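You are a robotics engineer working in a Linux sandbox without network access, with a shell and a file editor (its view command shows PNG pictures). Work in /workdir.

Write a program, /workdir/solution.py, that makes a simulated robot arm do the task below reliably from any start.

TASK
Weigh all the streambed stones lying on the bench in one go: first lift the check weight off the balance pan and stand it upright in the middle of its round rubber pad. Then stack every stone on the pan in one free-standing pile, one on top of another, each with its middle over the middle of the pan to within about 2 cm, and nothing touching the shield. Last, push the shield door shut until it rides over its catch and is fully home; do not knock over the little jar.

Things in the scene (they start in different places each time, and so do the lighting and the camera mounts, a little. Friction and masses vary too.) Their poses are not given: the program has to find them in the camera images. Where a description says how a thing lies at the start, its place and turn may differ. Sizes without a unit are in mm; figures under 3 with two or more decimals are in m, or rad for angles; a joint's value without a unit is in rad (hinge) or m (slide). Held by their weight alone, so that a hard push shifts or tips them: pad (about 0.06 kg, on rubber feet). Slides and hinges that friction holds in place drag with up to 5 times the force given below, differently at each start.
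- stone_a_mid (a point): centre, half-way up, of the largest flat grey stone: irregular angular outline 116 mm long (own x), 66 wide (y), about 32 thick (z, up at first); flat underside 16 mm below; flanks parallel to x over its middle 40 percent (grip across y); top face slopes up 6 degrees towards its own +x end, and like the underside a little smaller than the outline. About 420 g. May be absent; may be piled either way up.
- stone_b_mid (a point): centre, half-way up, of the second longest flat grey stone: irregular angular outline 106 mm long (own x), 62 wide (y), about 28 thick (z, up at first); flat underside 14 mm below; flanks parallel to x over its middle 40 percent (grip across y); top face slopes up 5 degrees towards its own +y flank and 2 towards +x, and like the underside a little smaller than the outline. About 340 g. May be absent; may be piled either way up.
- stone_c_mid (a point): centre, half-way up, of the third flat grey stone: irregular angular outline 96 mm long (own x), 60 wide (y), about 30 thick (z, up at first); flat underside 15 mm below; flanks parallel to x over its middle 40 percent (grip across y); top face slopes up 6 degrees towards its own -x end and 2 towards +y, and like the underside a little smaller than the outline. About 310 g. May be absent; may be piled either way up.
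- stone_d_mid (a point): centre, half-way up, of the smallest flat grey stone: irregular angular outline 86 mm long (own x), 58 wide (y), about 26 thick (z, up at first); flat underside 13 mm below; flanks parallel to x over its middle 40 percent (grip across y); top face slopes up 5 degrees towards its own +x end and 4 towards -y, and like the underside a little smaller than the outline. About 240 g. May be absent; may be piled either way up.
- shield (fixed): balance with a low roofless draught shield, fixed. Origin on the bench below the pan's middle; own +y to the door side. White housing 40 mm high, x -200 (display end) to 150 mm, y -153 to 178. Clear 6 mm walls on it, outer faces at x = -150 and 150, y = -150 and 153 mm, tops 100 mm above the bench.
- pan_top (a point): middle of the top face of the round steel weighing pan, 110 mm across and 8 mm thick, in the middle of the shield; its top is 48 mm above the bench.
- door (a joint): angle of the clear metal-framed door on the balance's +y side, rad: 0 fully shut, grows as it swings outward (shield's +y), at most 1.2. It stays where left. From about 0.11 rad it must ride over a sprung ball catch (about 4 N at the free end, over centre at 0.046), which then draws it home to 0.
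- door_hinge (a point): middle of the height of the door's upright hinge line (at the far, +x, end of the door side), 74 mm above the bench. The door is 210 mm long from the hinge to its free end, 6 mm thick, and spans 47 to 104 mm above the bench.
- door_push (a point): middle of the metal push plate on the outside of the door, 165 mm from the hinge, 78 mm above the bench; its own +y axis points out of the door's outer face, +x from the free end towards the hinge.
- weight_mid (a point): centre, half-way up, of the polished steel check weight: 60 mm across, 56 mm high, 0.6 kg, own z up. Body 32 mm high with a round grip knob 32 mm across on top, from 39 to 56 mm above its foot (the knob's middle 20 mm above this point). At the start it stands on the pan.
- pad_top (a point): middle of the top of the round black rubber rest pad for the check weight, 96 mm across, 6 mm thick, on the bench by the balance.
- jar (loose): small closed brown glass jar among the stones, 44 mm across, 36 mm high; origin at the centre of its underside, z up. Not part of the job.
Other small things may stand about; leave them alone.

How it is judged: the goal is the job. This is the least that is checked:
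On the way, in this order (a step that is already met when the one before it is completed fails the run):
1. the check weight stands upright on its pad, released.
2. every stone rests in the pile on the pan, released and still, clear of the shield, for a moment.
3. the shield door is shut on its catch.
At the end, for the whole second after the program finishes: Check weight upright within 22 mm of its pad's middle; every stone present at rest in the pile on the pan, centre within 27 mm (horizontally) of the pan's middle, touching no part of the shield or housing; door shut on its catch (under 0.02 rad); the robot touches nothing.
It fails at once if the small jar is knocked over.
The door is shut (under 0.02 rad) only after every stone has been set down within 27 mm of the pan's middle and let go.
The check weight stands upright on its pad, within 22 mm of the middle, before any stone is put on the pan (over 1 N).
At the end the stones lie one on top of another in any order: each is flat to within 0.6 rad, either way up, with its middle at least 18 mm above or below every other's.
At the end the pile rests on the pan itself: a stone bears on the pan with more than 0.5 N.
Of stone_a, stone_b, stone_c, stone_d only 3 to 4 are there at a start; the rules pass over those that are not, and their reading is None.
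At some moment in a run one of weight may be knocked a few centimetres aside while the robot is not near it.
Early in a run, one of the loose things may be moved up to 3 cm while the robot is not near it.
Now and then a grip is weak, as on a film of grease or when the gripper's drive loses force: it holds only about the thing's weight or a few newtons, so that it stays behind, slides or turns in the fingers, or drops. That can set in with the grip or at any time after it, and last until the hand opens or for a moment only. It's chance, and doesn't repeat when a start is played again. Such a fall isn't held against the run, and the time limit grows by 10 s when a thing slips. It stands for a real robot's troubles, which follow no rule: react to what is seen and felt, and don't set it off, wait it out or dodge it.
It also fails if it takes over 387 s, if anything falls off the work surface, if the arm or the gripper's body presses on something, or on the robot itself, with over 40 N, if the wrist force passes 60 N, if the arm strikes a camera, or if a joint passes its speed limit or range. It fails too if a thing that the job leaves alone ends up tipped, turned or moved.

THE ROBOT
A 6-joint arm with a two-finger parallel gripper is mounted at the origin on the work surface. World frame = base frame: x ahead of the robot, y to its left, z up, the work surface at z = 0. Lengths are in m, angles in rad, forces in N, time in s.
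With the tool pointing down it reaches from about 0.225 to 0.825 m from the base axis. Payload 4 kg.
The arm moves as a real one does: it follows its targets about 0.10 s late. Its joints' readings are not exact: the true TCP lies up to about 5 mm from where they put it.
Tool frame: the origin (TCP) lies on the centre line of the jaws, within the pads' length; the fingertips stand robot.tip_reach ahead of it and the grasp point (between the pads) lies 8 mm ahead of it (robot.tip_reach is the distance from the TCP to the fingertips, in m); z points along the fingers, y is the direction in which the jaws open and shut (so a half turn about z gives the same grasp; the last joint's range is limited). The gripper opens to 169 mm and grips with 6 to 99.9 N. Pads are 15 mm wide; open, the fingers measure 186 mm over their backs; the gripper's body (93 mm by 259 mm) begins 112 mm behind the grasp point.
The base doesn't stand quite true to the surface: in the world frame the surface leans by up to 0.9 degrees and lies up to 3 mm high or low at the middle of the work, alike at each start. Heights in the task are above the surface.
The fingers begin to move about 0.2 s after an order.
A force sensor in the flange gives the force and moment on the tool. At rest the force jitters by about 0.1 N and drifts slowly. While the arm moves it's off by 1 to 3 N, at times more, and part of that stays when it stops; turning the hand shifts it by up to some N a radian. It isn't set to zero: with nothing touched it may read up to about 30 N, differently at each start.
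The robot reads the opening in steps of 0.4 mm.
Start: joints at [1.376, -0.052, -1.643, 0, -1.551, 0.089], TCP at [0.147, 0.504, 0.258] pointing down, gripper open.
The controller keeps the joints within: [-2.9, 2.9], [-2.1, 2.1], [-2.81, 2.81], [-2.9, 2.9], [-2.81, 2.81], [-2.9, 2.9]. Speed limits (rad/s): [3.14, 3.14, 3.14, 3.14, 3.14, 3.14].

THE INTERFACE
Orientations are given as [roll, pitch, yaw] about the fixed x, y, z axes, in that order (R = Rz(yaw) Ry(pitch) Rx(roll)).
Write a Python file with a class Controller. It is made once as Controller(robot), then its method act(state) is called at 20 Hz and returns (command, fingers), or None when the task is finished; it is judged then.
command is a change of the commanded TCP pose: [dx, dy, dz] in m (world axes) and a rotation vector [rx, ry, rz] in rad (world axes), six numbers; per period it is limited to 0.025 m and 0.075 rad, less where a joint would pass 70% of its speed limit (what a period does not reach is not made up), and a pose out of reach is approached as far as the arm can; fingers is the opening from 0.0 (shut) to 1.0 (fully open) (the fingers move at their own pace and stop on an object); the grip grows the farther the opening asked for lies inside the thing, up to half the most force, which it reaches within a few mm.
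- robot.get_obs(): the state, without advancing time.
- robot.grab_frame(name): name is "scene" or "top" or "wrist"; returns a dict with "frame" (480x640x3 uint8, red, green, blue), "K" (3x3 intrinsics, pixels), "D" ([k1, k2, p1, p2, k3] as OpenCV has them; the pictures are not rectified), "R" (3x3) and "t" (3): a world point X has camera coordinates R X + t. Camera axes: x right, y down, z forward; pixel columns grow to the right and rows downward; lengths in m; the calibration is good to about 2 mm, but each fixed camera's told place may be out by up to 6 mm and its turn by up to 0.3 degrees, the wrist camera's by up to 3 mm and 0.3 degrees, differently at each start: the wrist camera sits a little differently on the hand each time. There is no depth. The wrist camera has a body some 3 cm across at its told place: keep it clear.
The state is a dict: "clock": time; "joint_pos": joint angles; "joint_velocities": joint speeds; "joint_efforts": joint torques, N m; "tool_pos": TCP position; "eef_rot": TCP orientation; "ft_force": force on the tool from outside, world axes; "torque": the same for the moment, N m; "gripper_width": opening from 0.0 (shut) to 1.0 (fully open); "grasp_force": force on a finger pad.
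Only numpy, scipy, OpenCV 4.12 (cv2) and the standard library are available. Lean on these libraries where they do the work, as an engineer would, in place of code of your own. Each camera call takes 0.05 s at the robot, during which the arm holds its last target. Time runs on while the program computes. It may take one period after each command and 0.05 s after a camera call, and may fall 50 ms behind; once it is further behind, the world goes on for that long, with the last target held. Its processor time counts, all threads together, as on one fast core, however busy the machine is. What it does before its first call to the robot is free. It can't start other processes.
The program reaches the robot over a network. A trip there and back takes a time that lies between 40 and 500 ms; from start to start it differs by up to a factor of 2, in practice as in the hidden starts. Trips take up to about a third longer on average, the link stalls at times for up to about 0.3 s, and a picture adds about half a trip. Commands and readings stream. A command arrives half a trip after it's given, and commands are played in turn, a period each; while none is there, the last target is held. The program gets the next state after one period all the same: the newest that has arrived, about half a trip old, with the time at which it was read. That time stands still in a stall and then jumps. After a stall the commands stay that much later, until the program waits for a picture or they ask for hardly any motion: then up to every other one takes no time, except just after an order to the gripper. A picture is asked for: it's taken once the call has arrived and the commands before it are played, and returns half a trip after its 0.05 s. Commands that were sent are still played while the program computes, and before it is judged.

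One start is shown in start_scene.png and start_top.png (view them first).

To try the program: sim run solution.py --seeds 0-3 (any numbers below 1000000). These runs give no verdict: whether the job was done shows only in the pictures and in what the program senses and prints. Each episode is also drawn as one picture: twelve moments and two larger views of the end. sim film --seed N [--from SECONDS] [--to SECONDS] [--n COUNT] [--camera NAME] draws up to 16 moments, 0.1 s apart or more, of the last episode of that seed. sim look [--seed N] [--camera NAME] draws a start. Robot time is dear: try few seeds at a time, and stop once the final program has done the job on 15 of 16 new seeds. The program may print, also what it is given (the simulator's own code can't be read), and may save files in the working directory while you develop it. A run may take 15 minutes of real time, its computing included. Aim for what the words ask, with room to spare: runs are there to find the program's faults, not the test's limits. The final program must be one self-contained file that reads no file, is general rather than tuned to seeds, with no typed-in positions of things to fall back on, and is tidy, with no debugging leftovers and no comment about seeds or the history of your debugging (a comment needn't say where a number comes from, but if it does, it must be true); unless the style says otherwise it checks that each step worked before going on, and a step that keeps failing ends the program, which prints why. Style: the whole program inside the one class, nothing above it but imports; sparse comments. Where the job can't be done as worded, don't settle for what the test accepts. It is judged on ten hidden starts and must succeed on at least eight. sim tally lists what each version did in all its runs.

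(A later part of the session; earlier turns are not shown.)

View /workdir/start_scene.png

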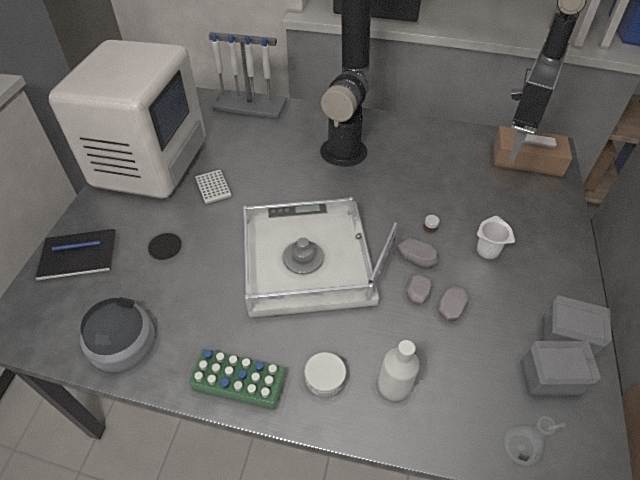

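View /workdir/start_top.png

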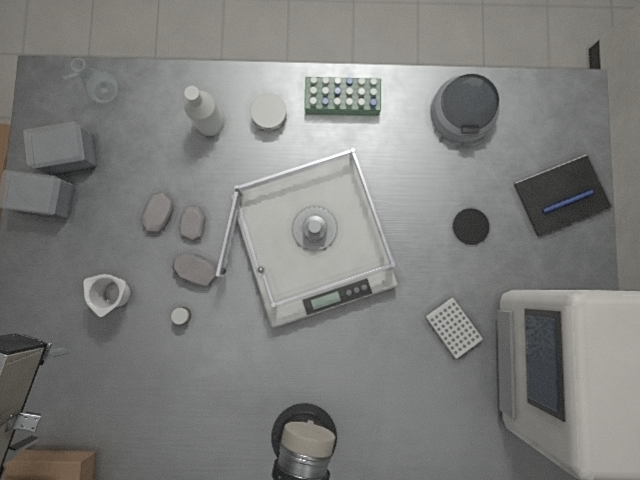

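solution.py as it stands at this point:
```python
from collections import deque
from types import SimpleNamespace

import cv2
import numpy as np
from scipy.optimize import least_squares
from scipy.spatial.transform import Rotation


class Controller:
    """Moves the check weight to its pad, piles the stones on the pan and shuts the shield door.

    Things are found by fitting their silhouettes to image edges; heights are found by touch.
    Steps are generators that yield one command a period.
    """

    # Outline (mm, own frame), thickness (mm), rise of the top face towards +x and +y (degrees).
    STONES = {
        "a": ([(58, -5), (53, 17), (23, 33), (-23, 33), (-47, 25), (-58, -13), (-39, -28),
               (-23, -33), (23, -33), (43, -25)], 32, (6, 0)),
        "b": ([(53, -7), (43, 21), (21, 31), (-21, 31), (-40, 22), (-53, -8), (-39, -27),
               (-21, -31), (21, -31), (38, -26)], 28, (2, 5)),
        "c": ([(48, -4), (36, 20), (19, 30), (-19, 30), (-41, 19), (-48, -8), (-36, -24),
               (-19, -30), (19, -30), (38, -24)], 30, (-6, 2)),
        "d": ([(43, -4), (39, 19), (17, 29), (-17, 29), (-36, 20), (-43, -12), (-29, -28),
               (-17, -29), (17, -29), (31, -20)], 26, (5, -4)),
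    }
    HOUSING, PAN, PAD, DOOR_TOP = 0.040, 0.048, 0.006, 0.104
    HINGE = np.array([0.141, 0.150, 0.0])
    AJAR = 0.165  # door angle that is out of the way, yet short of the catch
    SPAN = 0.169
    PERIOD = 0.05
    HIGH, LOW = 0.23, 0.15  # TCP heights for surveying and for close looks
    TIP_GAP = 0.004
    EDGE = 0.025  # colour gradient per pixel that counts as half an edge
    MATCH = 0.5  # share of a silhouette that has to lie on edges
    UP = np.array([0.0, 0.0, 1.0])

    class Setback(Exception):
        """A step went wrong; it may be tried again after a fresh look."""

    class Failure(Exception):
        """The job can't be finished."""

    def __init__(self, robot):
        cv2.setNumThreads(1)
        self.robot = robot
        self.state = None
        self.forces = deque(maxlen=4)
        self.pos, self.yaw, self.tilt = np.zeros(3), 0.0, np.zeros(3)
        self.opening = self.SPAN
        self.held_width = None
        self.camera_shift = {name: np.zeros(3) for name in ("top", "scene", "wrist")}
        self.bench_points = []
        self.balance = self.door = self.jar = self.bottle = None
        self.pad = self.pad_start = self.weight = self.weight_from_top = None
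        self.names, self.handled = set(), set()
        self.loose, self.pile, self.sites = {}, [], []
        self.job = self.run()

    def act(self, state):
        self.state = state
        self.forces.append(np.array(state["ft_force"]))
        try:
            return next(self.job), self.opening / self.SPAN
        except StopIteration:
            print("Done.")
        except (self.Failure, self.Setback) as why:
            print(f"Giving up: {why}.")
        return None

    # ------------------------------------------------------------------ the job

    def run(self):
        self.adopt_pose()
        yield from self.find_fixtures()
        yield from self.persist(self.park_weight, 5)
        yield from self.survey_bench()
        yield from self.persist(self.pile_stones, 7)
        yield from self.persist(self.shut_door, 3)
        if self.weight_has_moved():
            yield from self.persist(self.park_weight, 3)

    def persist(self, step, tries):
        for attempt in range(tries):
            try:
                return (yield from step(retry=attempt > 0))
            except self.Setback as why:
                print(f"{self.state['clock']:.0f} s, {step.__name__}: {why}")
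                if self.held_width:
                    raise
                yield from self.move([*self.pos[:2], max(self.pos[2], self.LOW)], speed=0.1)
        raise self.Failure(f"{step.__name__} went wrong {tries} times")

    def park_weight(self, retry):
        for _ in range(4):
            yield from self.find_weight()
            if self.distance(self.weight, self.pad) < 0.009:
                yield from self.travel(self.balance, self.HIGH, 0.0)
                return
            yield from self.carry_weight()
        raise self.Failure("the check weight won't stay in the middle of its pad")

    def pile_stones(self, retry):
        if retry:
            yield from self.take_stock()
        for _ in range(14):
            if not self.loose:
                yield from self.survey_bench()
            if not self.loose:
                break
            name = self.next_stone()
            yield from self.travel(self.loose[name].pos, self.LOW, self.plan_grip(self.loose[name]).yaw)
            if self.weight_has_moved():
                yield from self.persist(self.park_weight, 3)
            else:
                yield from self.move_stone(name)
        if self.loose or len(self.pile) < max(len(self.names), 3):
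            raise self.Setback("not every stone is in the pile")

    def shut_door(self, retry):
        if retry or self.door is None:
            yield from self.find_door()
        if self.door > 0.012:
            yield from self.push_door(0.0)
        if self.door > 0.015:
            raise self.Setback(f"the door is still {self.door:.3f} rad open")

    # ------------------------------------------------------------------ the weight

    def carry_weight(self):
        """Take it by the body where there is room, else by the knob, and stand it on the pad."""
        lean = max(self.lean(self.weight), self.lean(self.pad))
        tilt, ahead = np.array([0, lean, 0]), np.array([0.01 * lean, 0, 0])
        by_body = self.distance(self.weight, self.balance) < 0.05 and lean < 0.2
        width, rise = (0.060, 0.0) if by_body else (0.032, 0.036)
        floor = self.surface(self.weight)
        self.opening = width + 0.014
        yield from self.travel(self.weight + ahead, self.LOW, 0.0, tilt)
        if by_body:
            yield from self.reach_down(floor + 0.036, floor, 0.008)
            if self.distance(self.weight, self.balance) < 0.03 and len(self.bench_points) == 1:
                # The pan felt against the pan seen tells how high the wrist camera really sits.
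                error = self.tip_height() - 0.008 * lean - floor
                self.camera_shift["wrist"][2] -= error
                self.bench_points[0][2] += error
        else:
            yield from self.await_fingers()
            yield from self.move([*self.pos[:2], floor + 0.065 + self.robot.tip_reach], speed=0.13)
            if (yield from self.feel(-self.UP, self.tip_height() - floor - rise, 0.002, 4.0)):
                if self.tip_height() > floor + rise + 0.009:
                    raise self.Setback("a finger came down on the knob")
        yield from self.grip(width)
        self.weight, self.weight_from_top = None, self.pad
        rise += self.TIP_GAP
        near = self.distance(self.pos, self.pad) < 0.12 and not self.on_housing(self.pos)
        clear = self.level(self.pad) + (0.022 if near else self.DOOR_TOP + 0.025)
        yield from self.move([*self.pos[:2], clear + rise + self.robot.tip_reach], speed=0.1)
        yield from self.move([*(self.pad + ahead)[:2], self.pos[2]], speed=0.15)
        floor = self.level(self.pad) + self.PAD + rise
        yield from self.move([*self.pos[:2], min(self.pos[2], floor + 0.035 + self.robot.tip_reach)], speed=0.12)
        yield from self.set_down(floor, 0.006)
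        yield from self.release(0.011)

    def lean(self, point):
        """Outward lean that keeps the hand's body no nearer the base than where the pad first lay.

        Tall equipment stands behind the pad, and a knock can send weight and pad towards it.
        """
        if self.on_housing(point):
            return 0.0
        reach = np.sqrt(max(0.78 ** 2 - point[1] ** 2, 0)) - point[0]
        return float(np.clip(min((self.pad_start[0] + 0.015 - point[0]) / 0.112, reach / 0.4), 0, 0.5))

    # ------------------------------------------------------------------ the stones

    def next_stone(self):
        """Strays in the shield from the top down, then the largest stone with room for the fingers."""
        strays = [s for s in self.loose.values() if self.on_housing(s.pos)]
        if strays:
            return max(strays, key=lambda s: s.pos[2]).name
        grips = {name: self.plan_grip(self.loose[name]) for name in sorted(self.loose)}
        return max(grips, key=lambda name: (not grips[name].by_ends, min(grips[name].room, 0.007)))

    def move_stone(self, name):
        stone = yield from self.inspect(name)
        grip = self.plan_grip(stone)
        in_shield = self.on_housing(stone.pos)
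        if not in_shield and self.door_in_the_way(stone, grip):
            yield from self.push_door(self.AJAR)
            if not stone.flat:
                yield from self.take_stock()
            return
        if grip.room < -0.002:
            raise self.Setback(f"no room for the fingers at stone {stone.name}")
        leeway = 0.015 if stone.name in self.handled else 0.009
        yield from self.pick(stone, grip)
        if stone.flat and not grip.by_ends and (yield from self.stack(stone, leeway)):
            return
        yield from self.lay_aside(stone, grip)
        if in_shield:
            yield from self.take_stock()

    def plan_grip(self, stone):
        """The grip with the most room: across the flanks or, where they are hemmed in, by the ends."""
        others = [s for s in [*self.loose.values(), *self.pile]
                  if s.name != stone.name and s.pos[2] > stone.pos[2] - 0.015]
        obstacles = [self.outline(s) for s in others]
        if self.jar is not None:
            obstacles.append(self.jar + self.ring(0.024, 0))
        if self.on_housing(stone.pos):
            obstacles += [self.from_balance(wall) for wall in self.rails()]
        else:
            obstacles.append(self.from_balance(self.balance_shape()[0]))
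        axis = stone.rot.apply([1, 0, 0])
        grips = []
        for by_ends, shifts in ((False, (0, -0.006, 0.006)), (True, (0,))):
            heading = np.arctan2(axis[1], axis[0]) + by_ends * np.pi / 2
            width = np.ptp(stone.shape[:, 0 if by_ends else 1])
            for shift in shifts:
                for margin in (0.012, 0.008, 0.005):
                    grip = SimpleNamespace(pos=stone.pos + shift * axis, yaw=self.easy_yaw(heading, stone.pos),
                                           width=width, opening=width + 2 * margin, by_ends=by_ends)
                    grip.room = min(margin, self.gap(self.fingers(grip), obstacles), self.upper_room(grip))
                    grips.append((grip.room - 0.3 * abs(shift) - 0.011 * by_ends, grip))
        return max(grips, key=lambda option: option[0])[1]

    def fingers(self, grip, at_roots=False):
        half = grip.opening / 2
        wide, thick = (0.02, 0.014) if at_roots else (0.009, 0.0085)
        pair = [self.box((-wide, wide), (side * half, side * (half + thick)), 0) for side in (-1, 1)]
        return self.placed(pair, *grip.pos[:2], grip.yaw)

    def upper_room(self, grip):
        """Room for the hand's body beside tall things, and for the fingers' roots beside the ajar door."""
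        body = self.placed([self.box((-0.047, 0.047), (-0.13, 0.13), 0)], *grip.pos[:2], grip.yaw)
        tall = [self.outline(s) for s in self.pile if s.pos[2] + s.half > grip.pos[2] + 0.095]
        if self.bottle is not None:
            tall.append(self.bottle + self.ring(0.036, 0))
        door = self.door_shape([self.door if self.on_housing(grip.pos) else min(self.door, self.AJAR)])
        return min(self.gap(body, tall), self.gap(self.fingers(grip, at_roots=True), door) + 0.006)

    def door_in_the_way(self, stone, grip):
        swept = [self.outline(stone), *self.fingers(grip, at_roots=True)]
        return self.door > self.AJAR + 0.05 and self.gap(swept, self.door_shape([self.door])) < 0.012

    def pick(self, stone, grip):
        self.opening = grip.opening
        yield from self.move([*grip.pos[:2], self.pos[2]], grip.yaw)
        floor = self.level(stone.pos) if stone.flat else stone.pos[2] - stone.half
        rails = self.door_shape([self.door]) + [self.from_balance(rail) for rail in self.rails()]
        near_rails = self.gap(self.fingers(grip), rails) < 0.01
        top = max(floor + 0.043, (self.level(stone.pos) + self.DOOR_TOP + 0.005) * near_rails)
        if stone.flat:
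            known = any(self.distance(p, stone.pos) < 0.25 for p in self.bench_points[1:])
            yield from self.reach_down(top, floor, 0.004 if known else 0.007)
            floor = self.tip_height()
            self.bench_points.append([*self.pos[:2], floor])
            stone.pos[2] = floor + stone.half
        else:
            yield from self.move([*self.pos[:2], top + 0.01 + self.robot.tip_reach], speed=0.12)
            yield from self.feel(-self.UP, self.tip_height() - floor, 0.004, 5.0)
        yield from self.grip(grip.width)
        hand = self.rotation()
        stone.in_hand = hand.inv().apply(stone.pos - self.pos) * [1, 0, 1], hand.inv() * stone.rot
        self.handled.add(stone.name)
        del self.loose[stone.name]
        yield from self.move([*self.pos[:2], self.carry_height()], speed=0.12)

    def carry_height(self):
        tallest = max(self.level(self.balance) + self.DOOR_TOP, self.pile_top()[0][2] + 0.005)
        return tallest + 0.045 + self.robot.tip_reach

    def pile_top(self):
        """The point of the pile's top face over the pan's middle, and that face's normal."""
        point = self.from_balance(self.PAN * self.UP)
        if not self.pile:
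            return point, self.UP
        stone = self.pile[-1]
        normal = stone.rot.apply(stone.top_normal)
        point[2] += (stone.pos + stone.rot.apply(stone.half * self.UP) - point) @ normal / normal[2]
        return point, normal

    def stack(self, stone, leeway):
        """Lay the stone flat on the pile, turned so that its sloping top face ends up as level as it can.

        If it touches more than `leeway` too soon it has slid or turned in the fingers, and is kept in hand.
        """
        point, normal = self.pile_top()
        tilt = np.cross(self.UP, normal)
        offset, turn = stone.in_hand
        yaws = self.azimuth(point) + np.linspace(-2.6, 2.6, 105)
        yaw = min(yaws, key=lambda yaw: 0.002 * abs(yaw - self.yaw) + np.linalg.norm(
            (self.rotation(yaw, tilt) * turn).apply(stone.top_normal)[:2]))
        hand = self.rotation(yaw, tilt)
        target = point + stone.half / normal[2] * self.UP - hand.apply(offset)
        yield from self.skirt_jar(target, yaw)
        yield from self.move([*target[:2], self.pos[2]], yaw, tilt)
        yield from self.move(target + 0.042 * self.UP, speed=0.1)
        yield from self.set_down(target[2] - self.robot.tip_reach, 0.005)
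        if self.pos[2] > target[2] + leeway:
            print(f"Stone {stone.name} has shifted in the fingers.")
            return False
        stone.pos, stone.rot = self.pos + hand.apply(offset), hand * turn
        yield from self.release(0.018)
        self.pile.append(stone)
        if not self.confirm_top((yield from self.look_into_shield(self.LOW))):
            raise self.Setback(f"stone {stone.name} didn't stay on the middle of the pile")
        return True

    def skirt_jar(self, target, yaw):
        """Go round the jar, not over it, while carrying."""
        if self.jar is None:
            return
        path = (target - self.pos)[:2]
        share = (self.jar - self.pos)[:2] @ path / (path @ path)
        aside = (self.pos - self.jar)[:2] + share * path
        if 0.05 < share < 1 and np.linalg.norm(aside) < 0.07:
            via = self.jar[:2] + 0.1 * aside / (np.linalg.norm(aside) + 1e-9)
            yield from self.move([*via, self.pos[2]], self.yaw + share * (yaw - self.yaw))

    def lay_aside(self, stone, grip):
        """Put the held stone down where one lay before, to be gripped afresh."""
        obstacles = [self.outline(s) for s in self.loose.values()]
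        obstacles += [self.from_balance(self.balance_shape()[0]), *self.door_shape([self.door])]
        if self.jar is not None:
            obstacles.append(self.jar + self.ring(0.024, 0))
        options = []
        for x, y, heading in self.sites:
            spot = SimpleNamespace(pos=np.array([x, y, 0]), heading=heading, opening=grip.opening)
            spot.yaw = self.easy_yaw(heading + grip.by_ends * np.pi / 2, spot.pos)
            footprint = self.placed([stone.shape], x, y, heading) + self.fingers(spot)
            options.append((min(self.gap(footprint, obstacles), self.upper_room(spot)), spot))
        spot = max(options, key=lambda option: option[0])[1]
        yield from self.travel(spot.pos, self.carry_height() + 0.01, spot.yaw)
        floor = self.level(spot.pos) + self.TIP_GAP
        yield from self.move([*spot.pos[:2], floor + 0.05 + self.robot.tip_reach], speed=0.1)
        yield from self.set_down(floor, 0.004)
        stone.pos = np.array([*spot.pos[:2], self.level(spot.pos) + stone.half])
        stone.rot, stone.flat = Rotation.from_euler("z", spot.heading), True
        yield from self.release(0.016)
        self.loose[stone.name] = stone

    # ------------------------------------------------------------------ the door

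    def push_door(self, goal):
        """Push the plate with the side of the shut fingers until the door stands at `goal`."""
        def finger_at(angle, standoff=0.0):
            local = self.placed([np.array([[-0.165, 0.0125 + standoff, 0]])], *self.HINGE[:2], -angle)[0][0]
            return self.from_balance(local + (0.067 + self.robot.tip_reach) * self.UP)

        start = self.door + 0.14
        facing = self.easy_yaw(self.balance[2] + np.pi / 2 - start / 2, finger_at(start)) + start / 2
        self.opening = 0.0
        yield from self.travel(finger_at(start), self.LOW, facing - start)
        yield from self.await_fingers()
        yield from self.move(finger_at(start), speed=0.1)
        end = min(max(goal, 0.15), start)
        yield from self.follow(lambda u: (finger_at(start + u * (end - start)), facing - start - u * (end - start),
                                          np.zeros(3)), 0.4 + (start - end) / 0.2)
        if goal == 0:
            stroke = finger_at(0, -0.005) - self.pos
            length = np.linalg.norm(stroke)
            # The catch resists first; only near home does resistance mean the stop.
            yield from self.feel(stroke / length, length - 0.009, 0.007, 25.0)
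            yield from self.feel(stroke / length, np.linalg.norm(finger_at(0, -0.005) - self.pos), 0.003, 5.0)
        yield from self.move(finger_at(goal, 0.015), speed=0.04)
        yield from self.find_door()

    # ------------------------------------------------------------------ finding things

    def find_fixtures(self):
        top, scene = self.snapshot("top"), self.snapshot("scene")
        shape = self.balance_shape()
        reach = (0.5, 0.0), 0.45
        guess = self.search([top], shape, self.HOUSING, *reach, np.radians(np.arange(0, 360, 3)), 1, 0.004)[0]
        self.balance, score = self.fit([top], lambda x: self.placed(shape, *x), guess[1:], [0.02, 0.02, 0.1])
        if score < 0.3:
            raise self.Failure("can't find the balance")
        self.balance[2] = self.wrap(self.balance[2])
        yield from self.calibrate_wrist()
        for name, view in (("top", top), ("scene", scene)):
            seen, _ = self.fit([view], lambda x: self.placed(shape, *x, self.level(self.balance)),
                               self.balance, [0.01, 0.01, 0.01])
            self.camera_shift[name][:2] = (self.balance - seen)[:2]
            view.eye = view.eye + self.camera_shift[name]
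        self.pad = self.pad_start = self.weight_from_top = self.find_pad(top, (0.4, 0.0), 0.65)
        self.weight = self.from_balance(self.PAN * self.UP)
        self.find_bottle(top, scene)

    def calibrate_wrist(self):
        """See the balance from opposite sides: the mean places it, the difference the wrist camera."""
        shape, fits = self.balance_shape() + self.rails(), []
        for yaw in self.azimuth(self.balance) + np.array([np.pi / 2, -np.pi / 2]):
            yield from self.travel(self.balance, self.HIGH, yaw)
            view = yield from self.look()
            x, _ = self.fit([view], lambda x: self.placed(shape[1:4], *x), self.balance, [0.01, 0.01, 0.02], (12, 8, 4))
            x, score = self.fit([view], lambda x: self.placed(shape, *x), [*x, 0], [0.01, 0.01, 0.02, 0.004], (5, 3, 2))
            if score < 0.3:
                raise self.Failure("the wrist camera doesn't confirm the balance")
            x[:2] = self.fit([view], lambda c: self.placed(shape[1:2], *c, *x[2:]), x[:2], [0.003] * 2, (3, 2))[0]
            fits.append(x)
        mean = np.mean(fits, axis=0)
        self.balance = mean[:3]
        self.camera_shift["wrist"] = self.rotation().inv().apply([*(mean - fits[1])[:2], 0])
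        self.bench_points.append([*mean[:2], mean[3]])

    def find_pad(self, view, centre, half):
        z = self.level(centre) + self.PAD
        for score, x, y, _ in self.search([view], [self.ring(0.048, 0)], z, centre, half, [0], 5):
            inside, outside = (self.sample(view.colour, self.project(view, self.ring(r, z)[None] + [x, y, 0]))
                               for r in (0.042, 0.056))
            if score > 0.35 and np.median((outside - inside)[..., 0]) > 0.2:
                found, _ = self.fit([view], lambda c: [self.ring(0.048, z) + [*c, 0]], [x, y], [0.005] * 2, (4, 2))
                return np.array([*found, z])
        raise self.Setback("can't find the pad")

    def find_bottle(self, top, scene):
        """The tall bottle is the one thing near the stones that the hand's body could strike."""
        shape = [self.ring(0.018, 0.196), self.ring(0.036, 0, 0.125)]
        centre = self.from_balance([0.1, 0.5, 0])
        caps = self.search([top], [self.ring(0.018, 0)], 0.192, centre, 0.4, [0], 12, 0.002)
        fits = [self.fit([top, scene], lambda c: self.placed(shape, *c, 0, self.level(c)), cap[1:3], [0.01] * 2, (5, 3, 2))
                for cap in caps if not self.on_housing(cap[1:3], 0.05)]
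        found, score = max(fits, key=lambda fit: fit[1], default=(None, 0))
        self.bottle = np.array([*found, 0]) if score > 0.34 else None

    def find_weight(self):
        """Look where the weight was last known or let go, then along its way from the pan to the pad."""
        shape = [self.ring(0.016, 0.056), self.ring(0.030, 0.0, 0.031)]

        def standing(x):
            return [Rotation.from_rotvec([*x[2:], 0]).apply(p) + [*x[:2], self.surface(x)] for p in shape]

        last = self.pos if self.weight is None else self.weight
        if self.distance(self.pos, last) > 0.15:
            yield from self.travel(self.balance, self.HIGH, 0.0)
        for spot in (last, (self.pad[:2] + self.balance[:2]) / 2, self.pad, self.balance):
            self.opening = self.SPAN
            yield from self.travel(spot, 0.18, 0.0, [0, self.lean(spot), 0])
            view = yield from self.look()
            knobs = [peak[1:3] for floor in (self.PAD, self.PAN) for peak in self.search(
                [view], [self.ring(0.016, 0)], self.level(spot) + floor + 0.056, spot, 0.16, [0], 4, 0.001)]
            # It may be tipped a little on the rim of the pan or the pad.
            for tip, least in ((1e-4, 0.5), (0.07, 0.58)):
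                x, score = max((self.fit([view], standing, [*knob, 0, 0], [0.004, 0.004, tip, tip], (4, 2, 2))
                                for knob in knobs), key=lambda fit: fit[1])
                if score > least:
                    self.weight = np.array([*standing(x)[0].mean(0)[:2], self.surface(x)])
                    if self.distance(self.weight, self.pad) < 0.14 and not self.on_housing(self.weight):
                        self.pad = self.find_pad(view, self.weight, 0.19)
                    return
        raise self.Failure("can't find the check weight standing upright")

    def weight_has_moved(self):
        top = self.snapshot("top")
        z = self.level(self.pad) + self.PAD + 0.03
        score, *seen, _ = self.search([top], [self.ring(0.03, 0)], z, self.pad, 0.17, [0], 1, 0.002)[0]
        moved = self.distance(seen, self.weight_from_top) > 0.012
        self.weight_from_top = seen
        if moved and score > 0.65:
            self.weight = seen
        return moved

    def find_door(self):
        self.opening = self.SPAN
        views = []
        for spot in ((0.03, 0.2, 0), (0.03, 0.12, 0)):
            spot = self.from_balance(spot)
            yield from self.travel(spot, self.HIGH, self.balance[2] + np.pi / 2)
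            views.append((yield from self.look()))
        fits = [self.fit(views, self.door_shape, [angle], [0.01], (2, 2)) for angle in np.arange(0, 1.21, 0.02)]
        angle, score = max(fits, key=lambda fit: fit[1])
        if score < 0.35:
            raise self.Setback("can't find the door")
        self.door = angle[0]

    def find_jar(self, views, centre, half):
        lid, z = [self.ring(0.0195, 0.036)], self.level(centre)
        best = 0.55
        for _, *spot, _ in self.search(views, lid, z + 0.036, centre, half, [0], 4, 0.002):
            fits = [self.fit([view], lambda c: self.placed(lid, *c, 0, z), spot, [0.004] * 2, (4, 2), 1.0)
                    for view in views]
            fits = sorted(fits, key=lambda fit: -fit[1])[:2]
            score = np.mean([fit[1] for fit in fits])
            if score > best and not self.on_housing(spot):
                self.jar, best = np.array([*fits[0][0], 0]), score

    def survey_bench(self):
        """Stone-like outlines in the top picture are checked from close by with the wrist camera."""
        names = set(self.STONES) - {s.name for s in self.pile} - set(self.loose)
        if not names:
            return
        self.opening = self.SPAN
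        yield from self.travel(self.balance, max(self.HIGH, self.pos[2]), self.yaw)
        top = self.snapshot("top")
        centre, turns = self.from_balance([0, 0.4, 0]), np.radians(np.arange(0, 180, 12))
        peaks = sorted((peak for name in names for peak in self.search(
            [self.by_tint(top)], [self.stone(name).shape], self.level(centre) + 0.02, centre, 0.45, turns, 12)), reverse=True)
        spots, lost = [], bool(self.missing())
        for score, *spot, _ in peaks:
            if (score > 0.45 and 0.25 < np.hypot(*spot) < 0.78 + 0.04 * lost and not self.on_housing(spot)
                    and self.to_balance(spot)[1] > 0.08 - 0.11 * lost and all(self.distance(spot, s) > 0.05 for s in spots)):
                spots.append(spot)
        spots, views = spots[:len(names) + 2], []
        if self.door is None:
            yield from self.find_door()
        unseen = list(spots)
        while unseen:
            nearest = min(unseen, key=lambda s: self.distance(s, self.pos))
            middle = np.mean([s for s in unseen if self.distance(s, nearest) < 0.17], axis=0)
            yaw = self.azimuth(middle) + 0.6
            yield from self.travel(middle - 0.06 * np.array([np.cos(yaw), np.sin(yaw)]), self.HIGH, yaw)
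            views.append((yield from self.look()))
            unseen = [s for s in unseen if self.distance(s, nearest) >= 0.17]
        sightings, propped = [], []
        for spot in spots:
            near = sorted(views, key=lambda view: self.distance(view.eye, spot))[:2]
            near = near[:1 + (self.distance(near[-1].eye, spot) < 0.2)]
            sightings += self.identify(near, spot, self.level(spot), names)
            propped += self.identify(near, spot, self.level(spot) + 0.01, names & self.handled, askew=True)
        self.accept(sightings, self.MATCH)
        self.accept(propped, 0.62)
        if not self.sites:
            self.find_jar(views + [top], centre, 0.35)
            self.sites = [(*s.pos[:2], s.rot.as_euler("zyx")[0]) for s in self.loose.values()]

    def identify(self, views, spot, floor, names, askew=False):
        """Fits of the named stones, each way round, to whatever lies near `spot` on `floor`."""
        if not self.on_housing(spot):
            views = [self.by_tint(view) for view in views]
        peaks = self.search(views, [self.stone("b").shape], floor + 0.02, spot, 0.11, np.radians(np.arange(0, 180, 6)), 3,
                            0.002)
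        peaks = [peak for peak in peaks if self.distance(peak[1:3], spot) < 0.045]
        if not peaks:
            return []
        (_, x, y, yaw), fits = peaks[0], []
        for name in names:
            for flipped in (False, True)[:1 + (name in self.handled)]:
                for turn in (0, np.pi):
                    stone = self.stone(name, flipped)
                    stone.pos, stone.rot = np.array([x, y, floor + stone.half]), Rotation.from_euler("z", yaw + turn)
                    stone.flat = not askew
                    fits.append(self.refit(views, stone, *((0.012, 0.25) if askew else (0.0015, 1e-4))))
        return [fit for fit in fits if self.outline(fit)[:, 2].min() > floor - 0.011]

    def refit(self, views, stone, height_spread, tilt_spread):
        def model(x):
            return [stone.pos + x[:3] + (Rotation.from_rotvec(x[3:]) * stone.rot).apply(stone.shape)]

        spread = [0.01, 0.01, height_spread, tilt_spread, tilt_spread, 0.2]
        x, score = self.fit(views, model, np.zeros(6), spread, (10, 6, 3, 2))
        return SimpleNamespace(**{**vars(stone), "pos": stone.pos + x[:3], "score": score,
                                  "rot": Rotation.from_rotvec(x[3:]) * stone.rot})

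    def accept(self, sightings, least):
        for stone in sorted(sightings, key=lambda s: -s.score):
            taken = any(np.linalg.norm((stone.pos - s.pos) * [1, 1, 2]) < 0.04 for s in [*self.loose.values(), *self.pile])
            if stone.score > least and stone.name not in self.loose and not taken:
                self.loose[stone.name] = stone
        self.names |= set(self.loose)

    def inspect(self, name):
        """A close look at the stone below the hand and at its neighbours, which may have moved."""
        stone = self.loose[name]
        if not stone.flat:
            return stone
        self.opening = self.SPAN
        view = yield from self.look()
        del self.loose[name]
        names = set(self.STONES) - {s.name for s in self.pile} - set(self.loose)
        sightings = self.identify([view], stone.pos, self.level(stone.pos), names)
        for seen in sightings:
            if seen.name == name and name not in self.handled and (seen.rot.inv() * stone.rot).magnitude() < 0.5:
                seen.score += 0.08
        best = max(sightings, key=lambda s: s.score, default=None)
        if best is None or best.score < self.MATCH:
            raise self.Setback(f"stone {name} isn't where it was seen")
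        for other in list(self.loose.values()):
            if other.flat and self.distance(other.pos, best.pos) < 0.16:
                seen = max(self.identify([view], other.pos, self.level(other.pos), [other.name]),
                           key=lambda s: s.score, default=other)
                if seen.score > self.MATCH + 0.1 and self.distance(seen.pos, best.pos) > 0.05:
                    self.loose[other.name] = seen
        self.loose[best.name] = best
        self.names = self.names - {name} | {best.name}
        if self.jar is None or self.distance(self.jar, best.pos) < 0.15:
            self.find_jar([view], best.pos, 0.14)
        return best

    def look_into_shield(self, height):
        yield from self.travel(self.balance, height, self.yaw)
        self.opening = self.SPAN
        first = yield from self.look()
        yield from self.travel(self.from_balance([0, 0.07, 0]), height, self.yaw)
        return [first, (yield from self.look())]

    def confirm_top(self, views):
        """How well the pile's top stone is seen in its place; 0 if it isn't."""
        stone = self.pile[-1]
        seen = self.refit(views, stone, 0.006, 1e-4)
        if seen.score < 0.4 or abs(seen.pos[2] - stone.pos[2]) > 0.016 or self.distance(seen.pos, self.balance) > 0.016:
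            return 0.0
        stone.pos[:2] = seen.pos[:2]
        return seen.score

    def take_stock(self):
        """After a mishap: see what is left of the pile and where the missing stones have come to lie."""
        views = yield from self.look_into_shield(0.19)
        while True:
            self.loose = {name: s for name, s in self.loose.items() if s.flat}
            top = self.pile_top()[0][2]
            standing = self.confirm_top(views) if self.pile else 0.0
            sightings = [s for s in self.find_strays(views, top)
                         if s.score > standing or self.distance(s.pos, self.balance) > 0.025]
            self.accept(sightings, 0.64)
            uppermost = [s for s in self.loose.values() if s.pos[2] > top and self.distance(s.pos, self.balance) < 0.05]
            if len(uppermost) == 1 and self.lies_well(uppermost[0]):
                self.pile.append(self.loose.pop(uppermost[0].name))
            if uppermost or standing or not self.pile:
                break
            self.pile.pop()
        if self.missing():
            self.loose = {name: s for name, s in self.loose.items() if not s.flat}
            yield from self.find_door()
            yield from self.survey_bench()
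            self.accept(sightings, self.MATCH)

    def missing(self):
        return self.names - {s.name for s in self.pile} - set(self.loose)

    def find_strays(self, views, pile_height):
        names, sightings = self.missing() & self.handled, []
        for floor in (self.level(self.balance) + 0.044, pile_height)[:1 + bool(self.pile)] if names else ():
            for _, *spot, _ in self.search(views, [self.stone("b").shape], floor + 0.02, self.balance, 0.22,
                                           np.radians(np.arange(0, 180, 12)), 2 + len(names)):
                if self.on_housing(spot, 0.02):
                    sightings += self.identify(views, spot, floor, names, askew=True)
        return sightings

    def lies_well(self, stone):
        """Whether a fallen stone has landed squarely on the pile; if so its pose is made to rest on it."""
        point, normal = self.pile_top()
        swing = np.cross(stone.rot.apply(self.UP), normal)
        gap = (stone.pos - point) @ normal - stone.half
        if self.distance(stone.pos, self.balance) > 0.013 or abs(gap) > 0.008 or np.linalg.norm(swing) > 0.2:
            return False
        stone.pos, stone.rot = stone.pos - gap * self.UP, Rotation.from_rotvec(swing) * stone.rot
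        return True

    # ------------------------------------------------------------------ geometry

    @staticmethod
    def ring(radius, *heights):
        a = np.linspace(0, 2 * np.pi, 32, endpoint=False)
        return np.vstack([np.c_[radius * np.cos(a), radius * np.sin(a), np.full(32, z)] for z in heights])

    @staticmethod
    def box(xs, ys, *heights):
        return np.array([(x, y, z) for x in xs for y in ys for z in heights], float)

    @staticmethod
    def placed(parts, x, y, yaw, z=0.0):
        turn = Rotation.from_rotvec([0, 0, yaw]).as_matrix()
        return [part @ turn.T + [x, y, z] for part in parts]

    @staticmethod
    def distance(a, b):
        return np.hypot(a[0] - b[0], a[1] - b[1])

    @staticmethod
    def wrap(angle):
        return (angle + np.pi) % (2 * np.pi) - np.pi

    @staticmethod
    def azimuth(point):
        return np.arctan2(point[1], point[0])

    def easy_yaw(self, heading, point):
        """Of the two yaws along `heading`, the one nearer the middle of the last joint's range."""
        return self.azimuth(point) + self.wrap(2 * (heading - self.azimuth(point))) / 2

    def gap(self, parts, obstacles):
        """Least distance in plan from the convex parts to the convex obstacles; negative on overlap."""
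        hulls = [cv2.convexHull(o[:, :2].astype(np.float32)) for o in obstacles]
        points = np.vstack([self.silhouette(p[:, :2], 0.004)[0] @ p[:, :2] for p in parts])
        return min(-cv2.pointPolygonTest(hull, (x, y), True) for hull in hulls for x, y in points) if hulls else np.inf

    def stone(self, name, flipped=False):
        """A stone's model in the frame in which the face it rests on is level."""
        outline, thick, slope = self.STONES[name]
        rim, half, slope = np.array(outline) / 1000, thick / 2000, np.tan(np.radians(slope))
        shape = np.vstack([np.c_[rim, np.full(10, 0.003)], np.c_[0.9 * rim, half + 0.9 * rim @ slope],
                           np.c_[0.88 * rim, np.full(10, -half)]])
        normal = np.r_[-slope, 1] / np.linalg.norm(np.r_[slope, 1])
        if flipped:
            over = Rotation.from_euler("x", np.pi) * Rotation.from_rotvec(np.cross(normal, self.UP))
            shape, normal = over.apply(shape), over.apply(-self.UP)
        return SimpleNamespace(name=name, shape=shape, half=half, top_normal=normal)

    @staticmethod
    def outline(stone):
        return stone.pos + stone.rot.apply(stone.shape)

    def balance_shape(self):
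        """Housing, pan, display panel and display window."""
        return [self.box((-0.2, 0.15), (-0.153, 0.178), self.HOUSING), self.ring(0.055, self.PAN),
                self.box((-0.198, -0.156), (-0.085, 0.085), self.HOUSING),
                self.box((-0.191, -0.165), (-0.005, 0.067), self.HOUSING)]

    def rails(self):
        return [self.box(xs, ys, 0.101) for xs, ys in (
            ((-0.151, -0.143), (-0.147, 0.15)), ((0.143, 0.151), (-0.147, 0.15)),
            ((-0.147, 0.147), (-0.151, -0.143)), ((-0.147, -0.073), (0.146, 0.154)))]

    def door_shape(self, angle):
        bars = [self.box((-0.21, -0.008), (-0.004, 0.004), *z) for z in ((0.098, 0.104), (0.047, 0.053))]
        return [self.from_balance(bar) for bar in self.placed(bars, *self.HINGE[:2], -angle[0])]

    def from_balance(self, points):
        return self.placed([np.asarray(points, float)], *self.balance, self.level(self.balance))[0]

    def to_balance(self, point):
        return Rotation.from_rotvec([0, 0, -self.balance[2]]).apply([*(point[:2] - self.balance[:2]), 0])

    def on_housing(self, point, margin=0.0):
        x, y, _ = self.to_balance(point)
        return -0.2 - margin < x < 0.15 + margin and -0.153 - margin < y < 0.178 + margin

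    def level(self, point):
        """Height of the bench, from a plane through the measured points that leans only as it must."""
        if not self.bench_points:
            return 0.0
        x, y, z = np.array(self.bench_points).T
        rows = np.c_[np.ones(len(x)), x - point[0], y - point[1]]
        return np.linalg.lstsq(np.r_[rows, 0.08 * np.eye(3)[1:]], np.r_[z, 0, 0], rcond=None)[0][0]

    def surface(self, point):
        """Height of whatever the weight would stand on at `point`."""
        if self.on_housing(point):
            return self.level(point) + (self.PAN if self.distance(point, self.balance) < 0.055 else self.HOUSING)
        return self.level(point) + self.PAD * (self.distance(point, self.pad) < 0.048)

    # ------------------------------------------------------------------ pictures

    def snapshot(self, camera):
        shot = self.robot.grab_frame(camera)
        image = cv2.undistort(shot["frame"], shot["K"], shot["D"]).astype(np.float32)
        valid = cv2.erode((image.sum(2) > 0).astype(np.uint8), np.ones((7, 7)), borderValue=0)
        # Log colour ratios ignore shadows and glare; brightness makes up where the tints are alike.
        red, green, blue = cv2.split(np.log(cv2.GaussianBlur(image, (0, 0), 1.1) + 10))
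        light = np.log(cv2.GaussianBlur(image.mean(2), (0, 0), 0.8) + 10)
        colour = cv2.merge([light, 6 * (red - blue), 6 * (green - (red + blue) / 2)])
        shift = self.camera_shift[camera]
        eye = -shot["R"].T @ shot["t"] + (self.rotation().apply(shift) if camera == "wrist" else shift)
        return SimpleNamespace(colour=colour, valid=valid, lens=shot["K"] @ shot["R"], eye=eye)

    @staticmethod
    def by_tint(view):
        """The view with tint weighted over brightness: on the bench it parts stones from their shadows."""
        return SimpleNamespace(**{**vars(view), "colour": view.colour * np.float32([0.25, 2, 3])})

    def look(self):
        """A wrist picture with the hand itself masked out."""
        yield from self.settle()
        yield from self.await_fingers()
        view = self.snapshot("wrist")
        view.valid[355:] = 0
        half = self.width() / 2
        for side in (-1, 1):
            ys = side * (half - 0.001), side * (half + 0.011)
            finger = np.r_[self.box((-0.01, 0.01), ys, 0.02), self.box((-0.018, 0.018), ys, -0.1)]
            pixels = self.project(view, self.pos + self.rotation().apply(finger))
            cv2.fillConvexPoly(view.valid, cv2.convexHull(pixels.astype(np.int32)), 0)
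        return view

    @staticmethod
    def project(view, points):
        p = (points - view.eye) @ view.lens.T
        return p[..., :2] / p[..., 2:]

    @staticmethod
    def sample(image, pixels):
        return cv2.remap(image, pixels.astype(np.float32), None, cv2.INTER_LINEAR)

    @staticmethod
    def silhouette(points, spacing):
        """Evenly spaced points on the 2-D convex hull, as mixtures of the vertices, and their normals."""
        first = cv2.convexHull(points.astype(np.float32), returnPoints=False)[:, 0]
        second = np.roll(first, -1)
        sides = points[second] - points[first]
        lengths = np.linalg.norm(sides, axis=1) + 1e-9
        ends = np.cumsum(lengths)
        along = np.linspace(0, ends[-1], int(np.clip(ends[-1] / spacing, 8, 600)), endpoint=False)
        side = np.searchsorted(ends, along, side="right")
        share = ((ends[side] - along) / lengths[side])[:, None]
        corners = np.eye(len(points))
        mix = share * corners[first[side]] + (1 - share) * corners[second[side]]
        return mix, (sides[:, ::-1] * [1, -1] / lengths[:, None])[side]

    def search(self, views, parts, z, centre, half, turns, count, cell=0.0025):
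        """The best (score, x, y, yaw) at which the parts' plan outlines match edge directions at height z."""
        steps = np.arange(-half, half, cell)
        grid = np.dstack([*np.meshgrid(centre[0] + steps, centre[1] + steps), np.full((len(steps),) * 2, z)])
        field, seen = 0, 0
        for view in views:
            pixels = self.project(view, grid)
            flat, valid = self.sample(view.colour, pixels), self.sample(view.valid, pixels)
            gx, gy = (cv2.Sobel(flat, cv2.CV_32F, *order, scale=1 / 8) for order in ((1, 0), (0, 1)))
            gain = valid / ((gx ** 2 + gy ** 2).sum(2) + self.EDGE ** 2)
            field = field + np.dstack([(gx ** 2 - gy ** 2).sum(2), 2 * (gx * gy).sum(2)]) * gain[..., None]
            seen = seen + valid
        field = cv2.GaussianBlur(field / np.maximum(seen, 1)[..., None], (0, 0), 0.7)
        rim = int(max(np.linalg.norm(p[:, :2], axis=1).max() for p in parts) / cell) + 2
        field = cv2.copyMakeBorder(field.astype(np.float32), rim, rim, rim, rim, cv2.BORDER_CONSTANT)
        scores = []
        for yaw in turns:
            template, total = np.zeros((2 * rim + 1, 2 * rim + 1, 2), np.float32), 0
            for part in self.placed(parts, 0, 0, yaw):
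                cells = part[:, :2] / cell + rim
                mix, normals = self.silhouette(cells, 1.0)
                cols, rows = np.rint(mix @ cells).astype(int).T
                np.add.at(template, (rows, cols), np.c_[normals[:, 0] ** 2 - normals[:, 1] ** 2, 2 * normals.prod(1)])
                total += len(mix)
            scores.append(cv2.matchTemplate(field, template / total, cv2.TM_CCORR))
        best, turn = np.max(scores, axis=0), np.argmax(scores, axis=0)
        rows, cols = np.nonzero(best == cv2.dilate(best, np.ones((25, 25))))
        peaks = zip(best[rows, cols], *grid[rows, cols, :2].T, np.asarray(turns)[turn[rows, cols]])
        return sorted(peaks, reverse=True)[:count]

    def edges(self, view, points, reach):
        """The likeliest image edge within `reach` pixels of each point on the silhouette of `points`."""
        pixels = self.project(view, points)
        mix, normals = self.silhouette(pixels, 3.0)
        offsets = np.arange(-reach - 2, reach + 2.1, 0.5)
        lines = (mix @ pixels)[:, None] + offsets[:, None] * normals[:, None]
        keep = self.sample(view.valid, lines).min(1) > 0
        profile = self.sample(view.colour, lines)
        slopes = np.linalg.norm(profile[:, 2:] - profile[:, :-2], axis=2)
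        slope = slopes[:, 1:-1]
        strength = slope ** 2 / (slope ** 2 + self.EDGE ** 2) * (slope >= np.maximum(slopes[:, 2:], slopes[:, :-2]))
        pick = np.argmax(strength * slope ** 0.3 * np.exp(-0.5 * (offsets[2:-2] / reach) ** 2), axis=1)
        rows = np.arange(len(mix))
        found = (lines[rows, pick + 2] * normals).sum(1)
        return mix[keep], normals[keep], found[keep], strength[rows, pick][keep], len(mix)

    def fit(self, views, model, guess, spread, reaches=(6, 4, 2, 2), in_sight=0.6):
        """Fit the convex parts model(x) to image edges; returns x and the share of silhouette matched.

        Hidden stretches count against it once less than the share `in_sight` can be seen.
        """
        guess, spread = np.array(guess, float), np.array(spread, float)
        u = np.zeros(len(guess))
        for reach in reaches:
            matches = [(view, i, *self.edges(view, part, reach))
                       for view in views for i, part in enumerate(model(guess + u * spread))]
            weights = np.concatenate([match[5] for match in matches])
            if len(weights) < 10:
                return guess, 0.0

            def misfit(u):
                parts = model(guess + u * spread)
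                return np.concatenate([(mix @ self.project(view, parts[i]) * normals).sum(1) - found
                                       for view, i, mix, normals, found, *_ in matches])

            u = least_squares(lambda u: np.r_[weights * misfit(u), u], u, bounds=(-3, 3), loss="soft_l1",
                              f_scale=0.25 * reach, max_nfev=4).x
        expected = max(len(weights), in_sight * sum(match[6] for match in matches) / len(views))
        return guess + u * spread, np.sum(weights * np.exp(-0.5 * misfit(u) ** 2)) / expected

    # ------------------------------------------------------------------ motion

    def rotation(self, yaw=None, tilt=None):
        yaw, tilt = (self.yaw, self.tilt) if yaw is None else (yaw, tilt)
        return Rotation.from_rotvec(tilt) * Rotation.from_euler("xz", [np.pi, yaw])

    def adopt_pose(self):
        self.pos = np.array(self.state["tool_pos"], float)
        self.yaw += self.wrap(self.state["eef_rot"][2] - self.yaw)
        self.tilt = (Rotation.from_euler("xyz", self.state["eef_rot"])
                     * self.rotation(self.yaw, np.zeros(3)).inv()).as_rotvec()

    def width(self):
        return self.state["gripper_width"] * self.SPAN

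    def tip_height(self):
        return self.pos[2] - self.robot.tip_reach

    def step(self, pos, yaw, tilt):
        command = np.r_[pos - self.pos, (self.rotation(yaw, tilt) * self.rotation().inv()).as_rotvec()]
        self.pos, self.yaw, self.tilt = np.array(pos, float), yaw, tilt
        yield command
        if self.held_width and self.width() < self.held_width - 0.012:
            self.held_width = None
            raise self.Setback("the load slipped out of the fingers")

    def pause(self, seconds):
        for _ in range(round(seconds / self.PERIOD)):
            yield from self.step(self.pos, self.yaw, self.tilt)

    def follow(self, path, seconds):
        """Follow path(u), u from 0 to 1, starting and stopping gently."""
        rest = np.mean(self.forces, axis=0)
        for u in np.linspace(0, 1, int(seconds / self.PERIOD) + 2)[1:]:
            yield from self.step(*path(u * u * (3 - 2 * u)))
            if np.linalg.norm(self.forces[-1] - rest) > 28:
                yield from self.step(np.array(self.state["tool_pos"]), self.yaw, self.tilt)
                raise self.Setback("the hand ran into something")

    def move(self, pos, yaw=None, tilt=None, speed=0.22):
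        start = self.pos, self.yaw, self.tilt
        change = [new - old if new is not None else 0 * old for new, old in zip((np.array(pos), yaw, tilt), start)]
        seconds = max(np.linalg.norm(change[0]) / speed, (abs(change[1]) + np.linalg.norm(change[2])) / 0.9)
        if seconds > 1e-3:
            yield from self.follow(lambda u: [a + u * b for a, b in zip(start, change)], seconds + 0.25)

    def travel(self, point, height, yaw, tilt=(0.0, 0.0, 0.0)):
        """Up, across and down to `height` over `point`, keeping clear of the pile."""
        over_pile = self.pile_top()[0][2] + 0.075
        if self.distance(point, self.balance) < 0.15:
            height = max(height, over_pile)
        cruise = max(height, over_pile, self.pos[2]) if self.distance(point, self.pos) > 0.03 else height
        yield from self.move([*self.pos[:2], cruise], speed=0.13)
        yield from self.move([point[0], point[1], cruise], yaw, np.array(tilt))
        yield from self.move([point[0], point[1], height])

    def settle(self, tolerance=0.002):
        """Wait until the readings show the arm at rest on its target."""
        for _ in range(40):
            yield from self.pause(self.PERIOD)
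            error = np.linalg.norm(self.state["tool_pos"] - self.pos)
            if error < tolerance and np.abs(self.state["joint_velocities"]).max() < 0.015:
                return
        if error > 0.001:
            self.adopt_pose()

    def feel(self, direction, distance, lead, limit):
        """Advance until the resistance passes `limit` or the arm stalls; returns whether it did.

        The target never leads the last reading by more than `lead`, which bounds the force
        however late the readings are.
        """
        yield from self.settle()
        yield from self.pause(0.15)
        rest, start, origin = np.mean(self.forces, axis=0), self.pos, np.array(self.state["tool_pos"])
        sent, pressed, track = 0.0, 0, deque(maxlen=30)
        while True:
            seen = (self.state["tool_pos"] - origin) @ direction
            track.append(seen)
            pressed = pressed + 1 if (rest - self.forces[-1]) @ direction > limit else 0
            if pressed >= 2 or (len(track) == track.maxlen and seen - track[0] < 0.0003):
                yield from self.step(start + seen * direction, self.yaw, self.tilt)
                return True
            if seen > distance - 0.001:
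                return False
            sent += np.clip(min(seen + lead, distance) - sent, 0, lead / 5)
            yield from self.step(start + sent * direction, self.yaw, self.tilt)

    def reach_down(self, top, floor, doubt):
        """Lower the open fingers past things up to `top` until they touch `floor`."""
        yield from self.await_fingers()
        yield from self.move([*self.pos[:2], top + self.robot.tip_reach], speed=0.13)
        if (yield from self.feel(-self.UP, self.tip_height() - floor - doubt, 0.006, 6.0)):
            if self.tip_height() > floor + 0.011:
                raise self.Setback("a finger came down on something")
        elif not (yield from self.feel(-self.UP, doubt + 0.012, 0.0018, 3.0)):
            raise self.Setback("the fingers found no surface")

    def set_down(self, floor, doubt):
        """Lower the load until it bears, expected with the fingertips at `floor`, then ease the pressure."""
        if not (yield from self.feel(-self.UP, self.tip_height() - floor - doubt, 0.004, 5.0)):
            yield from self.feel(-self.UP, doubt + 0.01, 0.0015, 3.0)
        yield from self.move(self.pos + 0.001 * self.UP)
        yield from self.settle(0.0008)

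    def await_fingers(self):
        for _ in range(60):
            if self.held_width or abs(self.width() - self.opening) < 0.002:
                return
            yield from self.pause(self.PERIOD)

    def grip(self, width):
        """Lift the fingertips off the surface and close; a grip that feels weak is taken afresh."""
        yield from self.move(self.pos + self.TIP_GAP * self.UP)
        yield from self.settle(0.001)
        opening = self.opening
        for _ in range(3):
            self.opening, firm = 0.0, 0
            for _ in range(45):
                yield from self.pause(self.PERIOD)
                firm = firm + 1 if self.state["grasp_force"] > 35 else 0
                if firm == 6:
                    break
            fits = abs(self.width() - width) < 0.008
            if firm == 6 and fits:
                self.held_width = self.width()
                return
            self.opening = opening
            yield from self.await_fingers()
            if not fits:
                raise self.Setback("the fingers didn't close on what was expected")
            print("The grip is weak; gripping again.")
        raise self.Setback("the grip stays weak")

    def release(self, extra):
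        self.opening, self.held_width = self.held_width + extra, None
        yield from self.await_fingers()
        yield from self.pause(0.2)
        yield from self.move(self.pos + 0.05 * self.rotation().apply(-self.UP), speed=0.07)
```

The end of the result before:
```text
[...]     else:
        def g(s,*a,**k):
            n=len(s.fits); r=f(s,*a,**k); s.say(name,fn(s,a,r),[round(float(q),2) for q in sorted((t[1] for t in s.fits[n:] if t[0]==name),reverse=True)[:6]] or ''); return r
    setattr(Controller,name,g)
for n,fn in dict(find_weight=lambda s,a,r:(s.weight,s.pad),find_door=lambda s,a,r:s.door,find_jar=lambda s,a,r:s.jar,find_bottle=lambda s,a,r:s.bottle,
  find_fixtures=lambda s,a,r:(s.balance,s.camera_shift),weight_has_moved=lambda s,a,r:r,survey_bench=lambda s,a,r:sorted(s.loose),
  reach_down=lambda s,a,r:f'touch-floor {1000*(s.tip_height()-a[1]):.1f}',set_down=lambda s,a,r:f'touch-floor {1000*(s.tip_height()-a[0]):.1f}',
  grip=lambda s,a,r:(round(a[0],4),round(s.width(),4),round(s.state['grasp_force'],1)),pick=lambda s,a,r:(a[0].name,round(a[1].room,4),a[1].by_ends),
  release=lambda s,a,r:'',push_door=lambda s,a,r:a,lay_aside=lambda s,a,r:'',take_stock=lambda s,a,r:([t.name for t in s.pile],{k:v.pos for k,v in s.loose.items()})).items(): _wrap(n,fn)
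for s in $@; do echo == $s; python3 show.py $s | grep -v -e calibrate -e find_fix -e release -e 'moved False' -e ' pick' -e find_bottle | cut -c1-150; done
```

```bash
cd /workdir && cp solution.py v4_backup.py && python3 - <<'P'
s=open('solution.py').read()
def rep(a,b):
    global s
    assert s.count(a)==1,(a,s.count(a))
    s=s.replace(a,b)
rep('''            print("Done.")''','''            print(f"Done: {len(self.pile)} stones in the pile, door at {self.door:.3f} rad.")''')
rep('''        yield from self.survey_bench()
        yield from self.persist(self.pile_stones, 7)
        yield from self.persist(self.shut_door, 3)
''','''        yield from self.persist(self.pile_stones, 7, self.take_stock)
        yield from self.persist(self.shut_door, 3, self.find_door)
''')
rep('''    def persist(self, step, tries):
        for attempt in range(tries):
            try:
                return (yield from step(retry=attempt > 0))
''','''    def persist(self, step, tries, fresh_look=None):
        for attempt in range(tries):
            try:
                if attempt and fresh_look:
                    yield from fresh_look()
                return (yield from step())
''')
rep('def park_weight(self, retry):','def park_weight(self):')
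rep('''    def pile_stones(self, retry):
        if retry:
            yield from self.take_stock()
''','''    def pile_stones(self):
''')
rep('''    def shut_door(self, retry):
        if retry or self.door is None:
            yield from self.find_door()
''','''    def shut_door(self):
''')
rep('''        if self.jar is not None:
            obstacles.append(self.jar + self.ring(0.024, 0))
        if self.on_housing(stone.pos):''','''        if self.on_housing(stone.pos):''')
rep('''obstacles = [self.outline(s) for s in others]
''','''obstacles = [self.outline(s) for s in others] + self.jar_shape()
''')
rep('''obstacles = [self.outline(s) for s in self.loose.values()]
''','''obstacles = [self.outline(s) for s in self.loose.values()] + self.jar_shape()
''')
rep('''        if self.jar is not None:
            obstacles.append(self.jar + self.ring(0.024, 0))
''','')
rep('''    def door_shape(self, angle):''','''    def jar_shape(self):
        return [] if self.jar is None else [self.jar + self.ring(0.024, 0)]

    def door_shape(self, angle):''')
rep('''        reach = (0.5, 0.0), 0.45
        guess = self.search([top], shape, self.HOUSING, *reach, np.radians(np.arange(0, 360, 3)), 1, 0.004)[0]
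''','''        workspace = (0.5, 0.0), 0.45
        guess = self.search([top], shape, self.HOUSING, *workspace, np.radians(np.arange(0, 360, 3)), 1, 0.004)[0]
''')
rep('''"""The tall bottle is the one thing near the stones that the hand's body could strike."""''','''"""The bottle near the stones is tall enough for the hand's body to strike."""''')
rep('''        fits = [self.fit([top, scene], lambda c: self.placed(shape, *c, 0, self.level(c)), cap[1:3], [0.01] * 2, (5, 3, 2))
                for cap in caps if not self.on_housing(cap[1:3], 0.05)]''','''        fits = [self.fit([top, scene], lambda c: self.placed(shape, *c, 0, self.level(c)), cap, [0.01] * 2, (5, 3, 2))
                for _, *cap, _ in caps if not self.on_housing(cap, 0.05)]''')
rep('''            [self.by_tint(top)], [self.stone(name).shape], self.level(centre) + 0.02, centre, 0.45, turns, 12)), reverse=True)''',
'''            [top], [self.stone(name).shape], self.level(centre) + 0.02, centre, 0.45, turns, 12)), reverse=True)''')
rep('''        top = self.snapshot("top")
        centre, turns =''','''        top = self.snapshot("top")
        tinted = self.by_tint(top)
        centre, turns =''')
rep('''            [top], [self.stone(name).shape], self.level''','''            [tinted], [self.stone(name).shape], self.level''')
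rep('''            if (score > 0.45 and 0.25 < np.hypot(*spot) < 0.78 + 0.04 * lost and not self.on_housing(spot)
                    and self.to_balance(spot)[1] > 0.08 - 0.11 * lost and all(self.distance(spot, s) > 0.05 for s in spots)):
''','''            in_reach = 0.25 < np.hypot(*spot) < 0.78 + 0.04 * lost
            on_door_side = self.to_balance(spot)[1] > 0.08 - 0.11 * lost and not self.on_housing(spot)
            if score > 0.45 and in_reach and on_door_side and all(self.distance(spot, s) > 0.05 for s in spots):
''')
rep('''        peaks = self.search(views, [self.stone("b").shape], floor + 0.02, spot, 0.11, np.radians(np.arange(0, 180, 6)), 3,
                            0.002)
''','''        turns = np.radians(np.arange(0, 180, 6))
        peaks = self.search(views, [self.stone("b").shape], floor + 0.02, spot, 0.11, turns, 3, 0.002)
''')
rep('''            taken = any(np.linalg.norm((stone.pos - s.pos) * [1, 1, 2]) < 0.04 for s in [*self.loose.values(), *self.pile])
''','''            known = [*self.loose.values(), *self.pile]
            taken = any(np.linalg.norm((stone.pos - s.pos) * [1, 1, 2]) < 0.04 for s in known)
''')
open('solution.py','w').write(s)
P
awk 'length>120{print NR": "length}' solution.py; python3 -m pyflakes solution.py 2>&1|head; python3 -c "import solution"; sed -n 750,805p solution.py
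```

```text
        red, green, blue = cv2.split(np.log(cv2.GaussianBlur(image, (0, 0), 1.1) + 10))
        light = np.log(cv2.GaussianBlur(image.mean(2), (0, 0), 0.8) + 10)
        colour = cv2.merge([light, 6 * (red - blue), 6 * (green - (red + blue) / 2)])
        shift = self.camera_shift[camera]
        eye = -shot["R"].T @ shot["t"] + (self.rotation().apply(shift) if camera == "wrist" else shift)
        return SimpleNamespace(colour=colour, valid=valid, lens=shot["K"] @ shot["R"], eye=eye)

    @staticmethod
    def by_tint(view):
        """The view with tint weighted over brightness: on the bench it parts stones from their shadows."""
        return SimpleNamespace(**{**vars(view), "colour": view.colour * np.float32([0.25, 2, 3])})

    def look(self):
        """A wrist picture with the hand itself masked out."""
        yield from self.settle()
        yield from self.await_fingers()
        view = self.snapshot("wrist")
        view.valid[355:] = 0
        half = self.width() / 2
        for side in (-1, 1):
            ys = side * (half - 0.001), side * (half + 0.011)
            finger = np.r_[self.box((-0.01, 0.01), ys, 0.02), self.box((-0.018, 0.018), ys, -0.1)]
            pixels = self.project(view, self.pos + self.rotation().apply(finger))
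            cv2.fillConvexPoly(view.valid, cv2.convexHull(pixels.astype(np.int32)), 0)
        return view

    @staticmethod
    def project(view, points):
        p = (points - view.eye) @ view.lens.T
        return p[..., :2] / p[..., 2:]

    @staticmethod
    def sample(image, pixels):
        return cv2.remap(image, pixels.astype(np.float32), None, cv2.INTER_LINEAR)

    @staticmethod
    def silhouette(points, spacing):
        """Evenly spaced points on the 2-D convex hull, as mixtures of the vertices, and their normals."""
        first = cv2.convexHull(points.astype(np.float32), returnPoints=False)[:, 0]
        second = np.roll(first, -1)
        sides = points[second] - points[first]
        lengths = np.linalg.norm(sides, axis=1) + 1e-9
        ends = np.cumsum(lengths)
        along = np.linspace(0, ends[-1], int(np.clip(ends[-1] / spacing, 8, 600)), endpoint=False)
        side = np.searchsorted(ends, along, side="right")
        share = ((ends[side] - along) / lengths[side])[:, None]
        corners = np.eye(len(points))
        mix = share * corners[first[side]] + (1 - share) * corners[second[side]]
        return mix, (sides[:, ::-1] * [1, -1] / lengths[:, None])[side]

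    def search(self, views, parts, z, centre, half, turns, count, cell=0.0025):
        """The best (score, x, y, yaw) at which the parts' plan outlines match edge directions at height z."""
        steps = np.arange(-half, half, cell)
        grid = np.dstack([*np.meshgrid(centre[0] + steps, centre[1] + steps), np.full((len(steps),) * 2, z)])
        field, seen = 0, 0
        for view in views:
```

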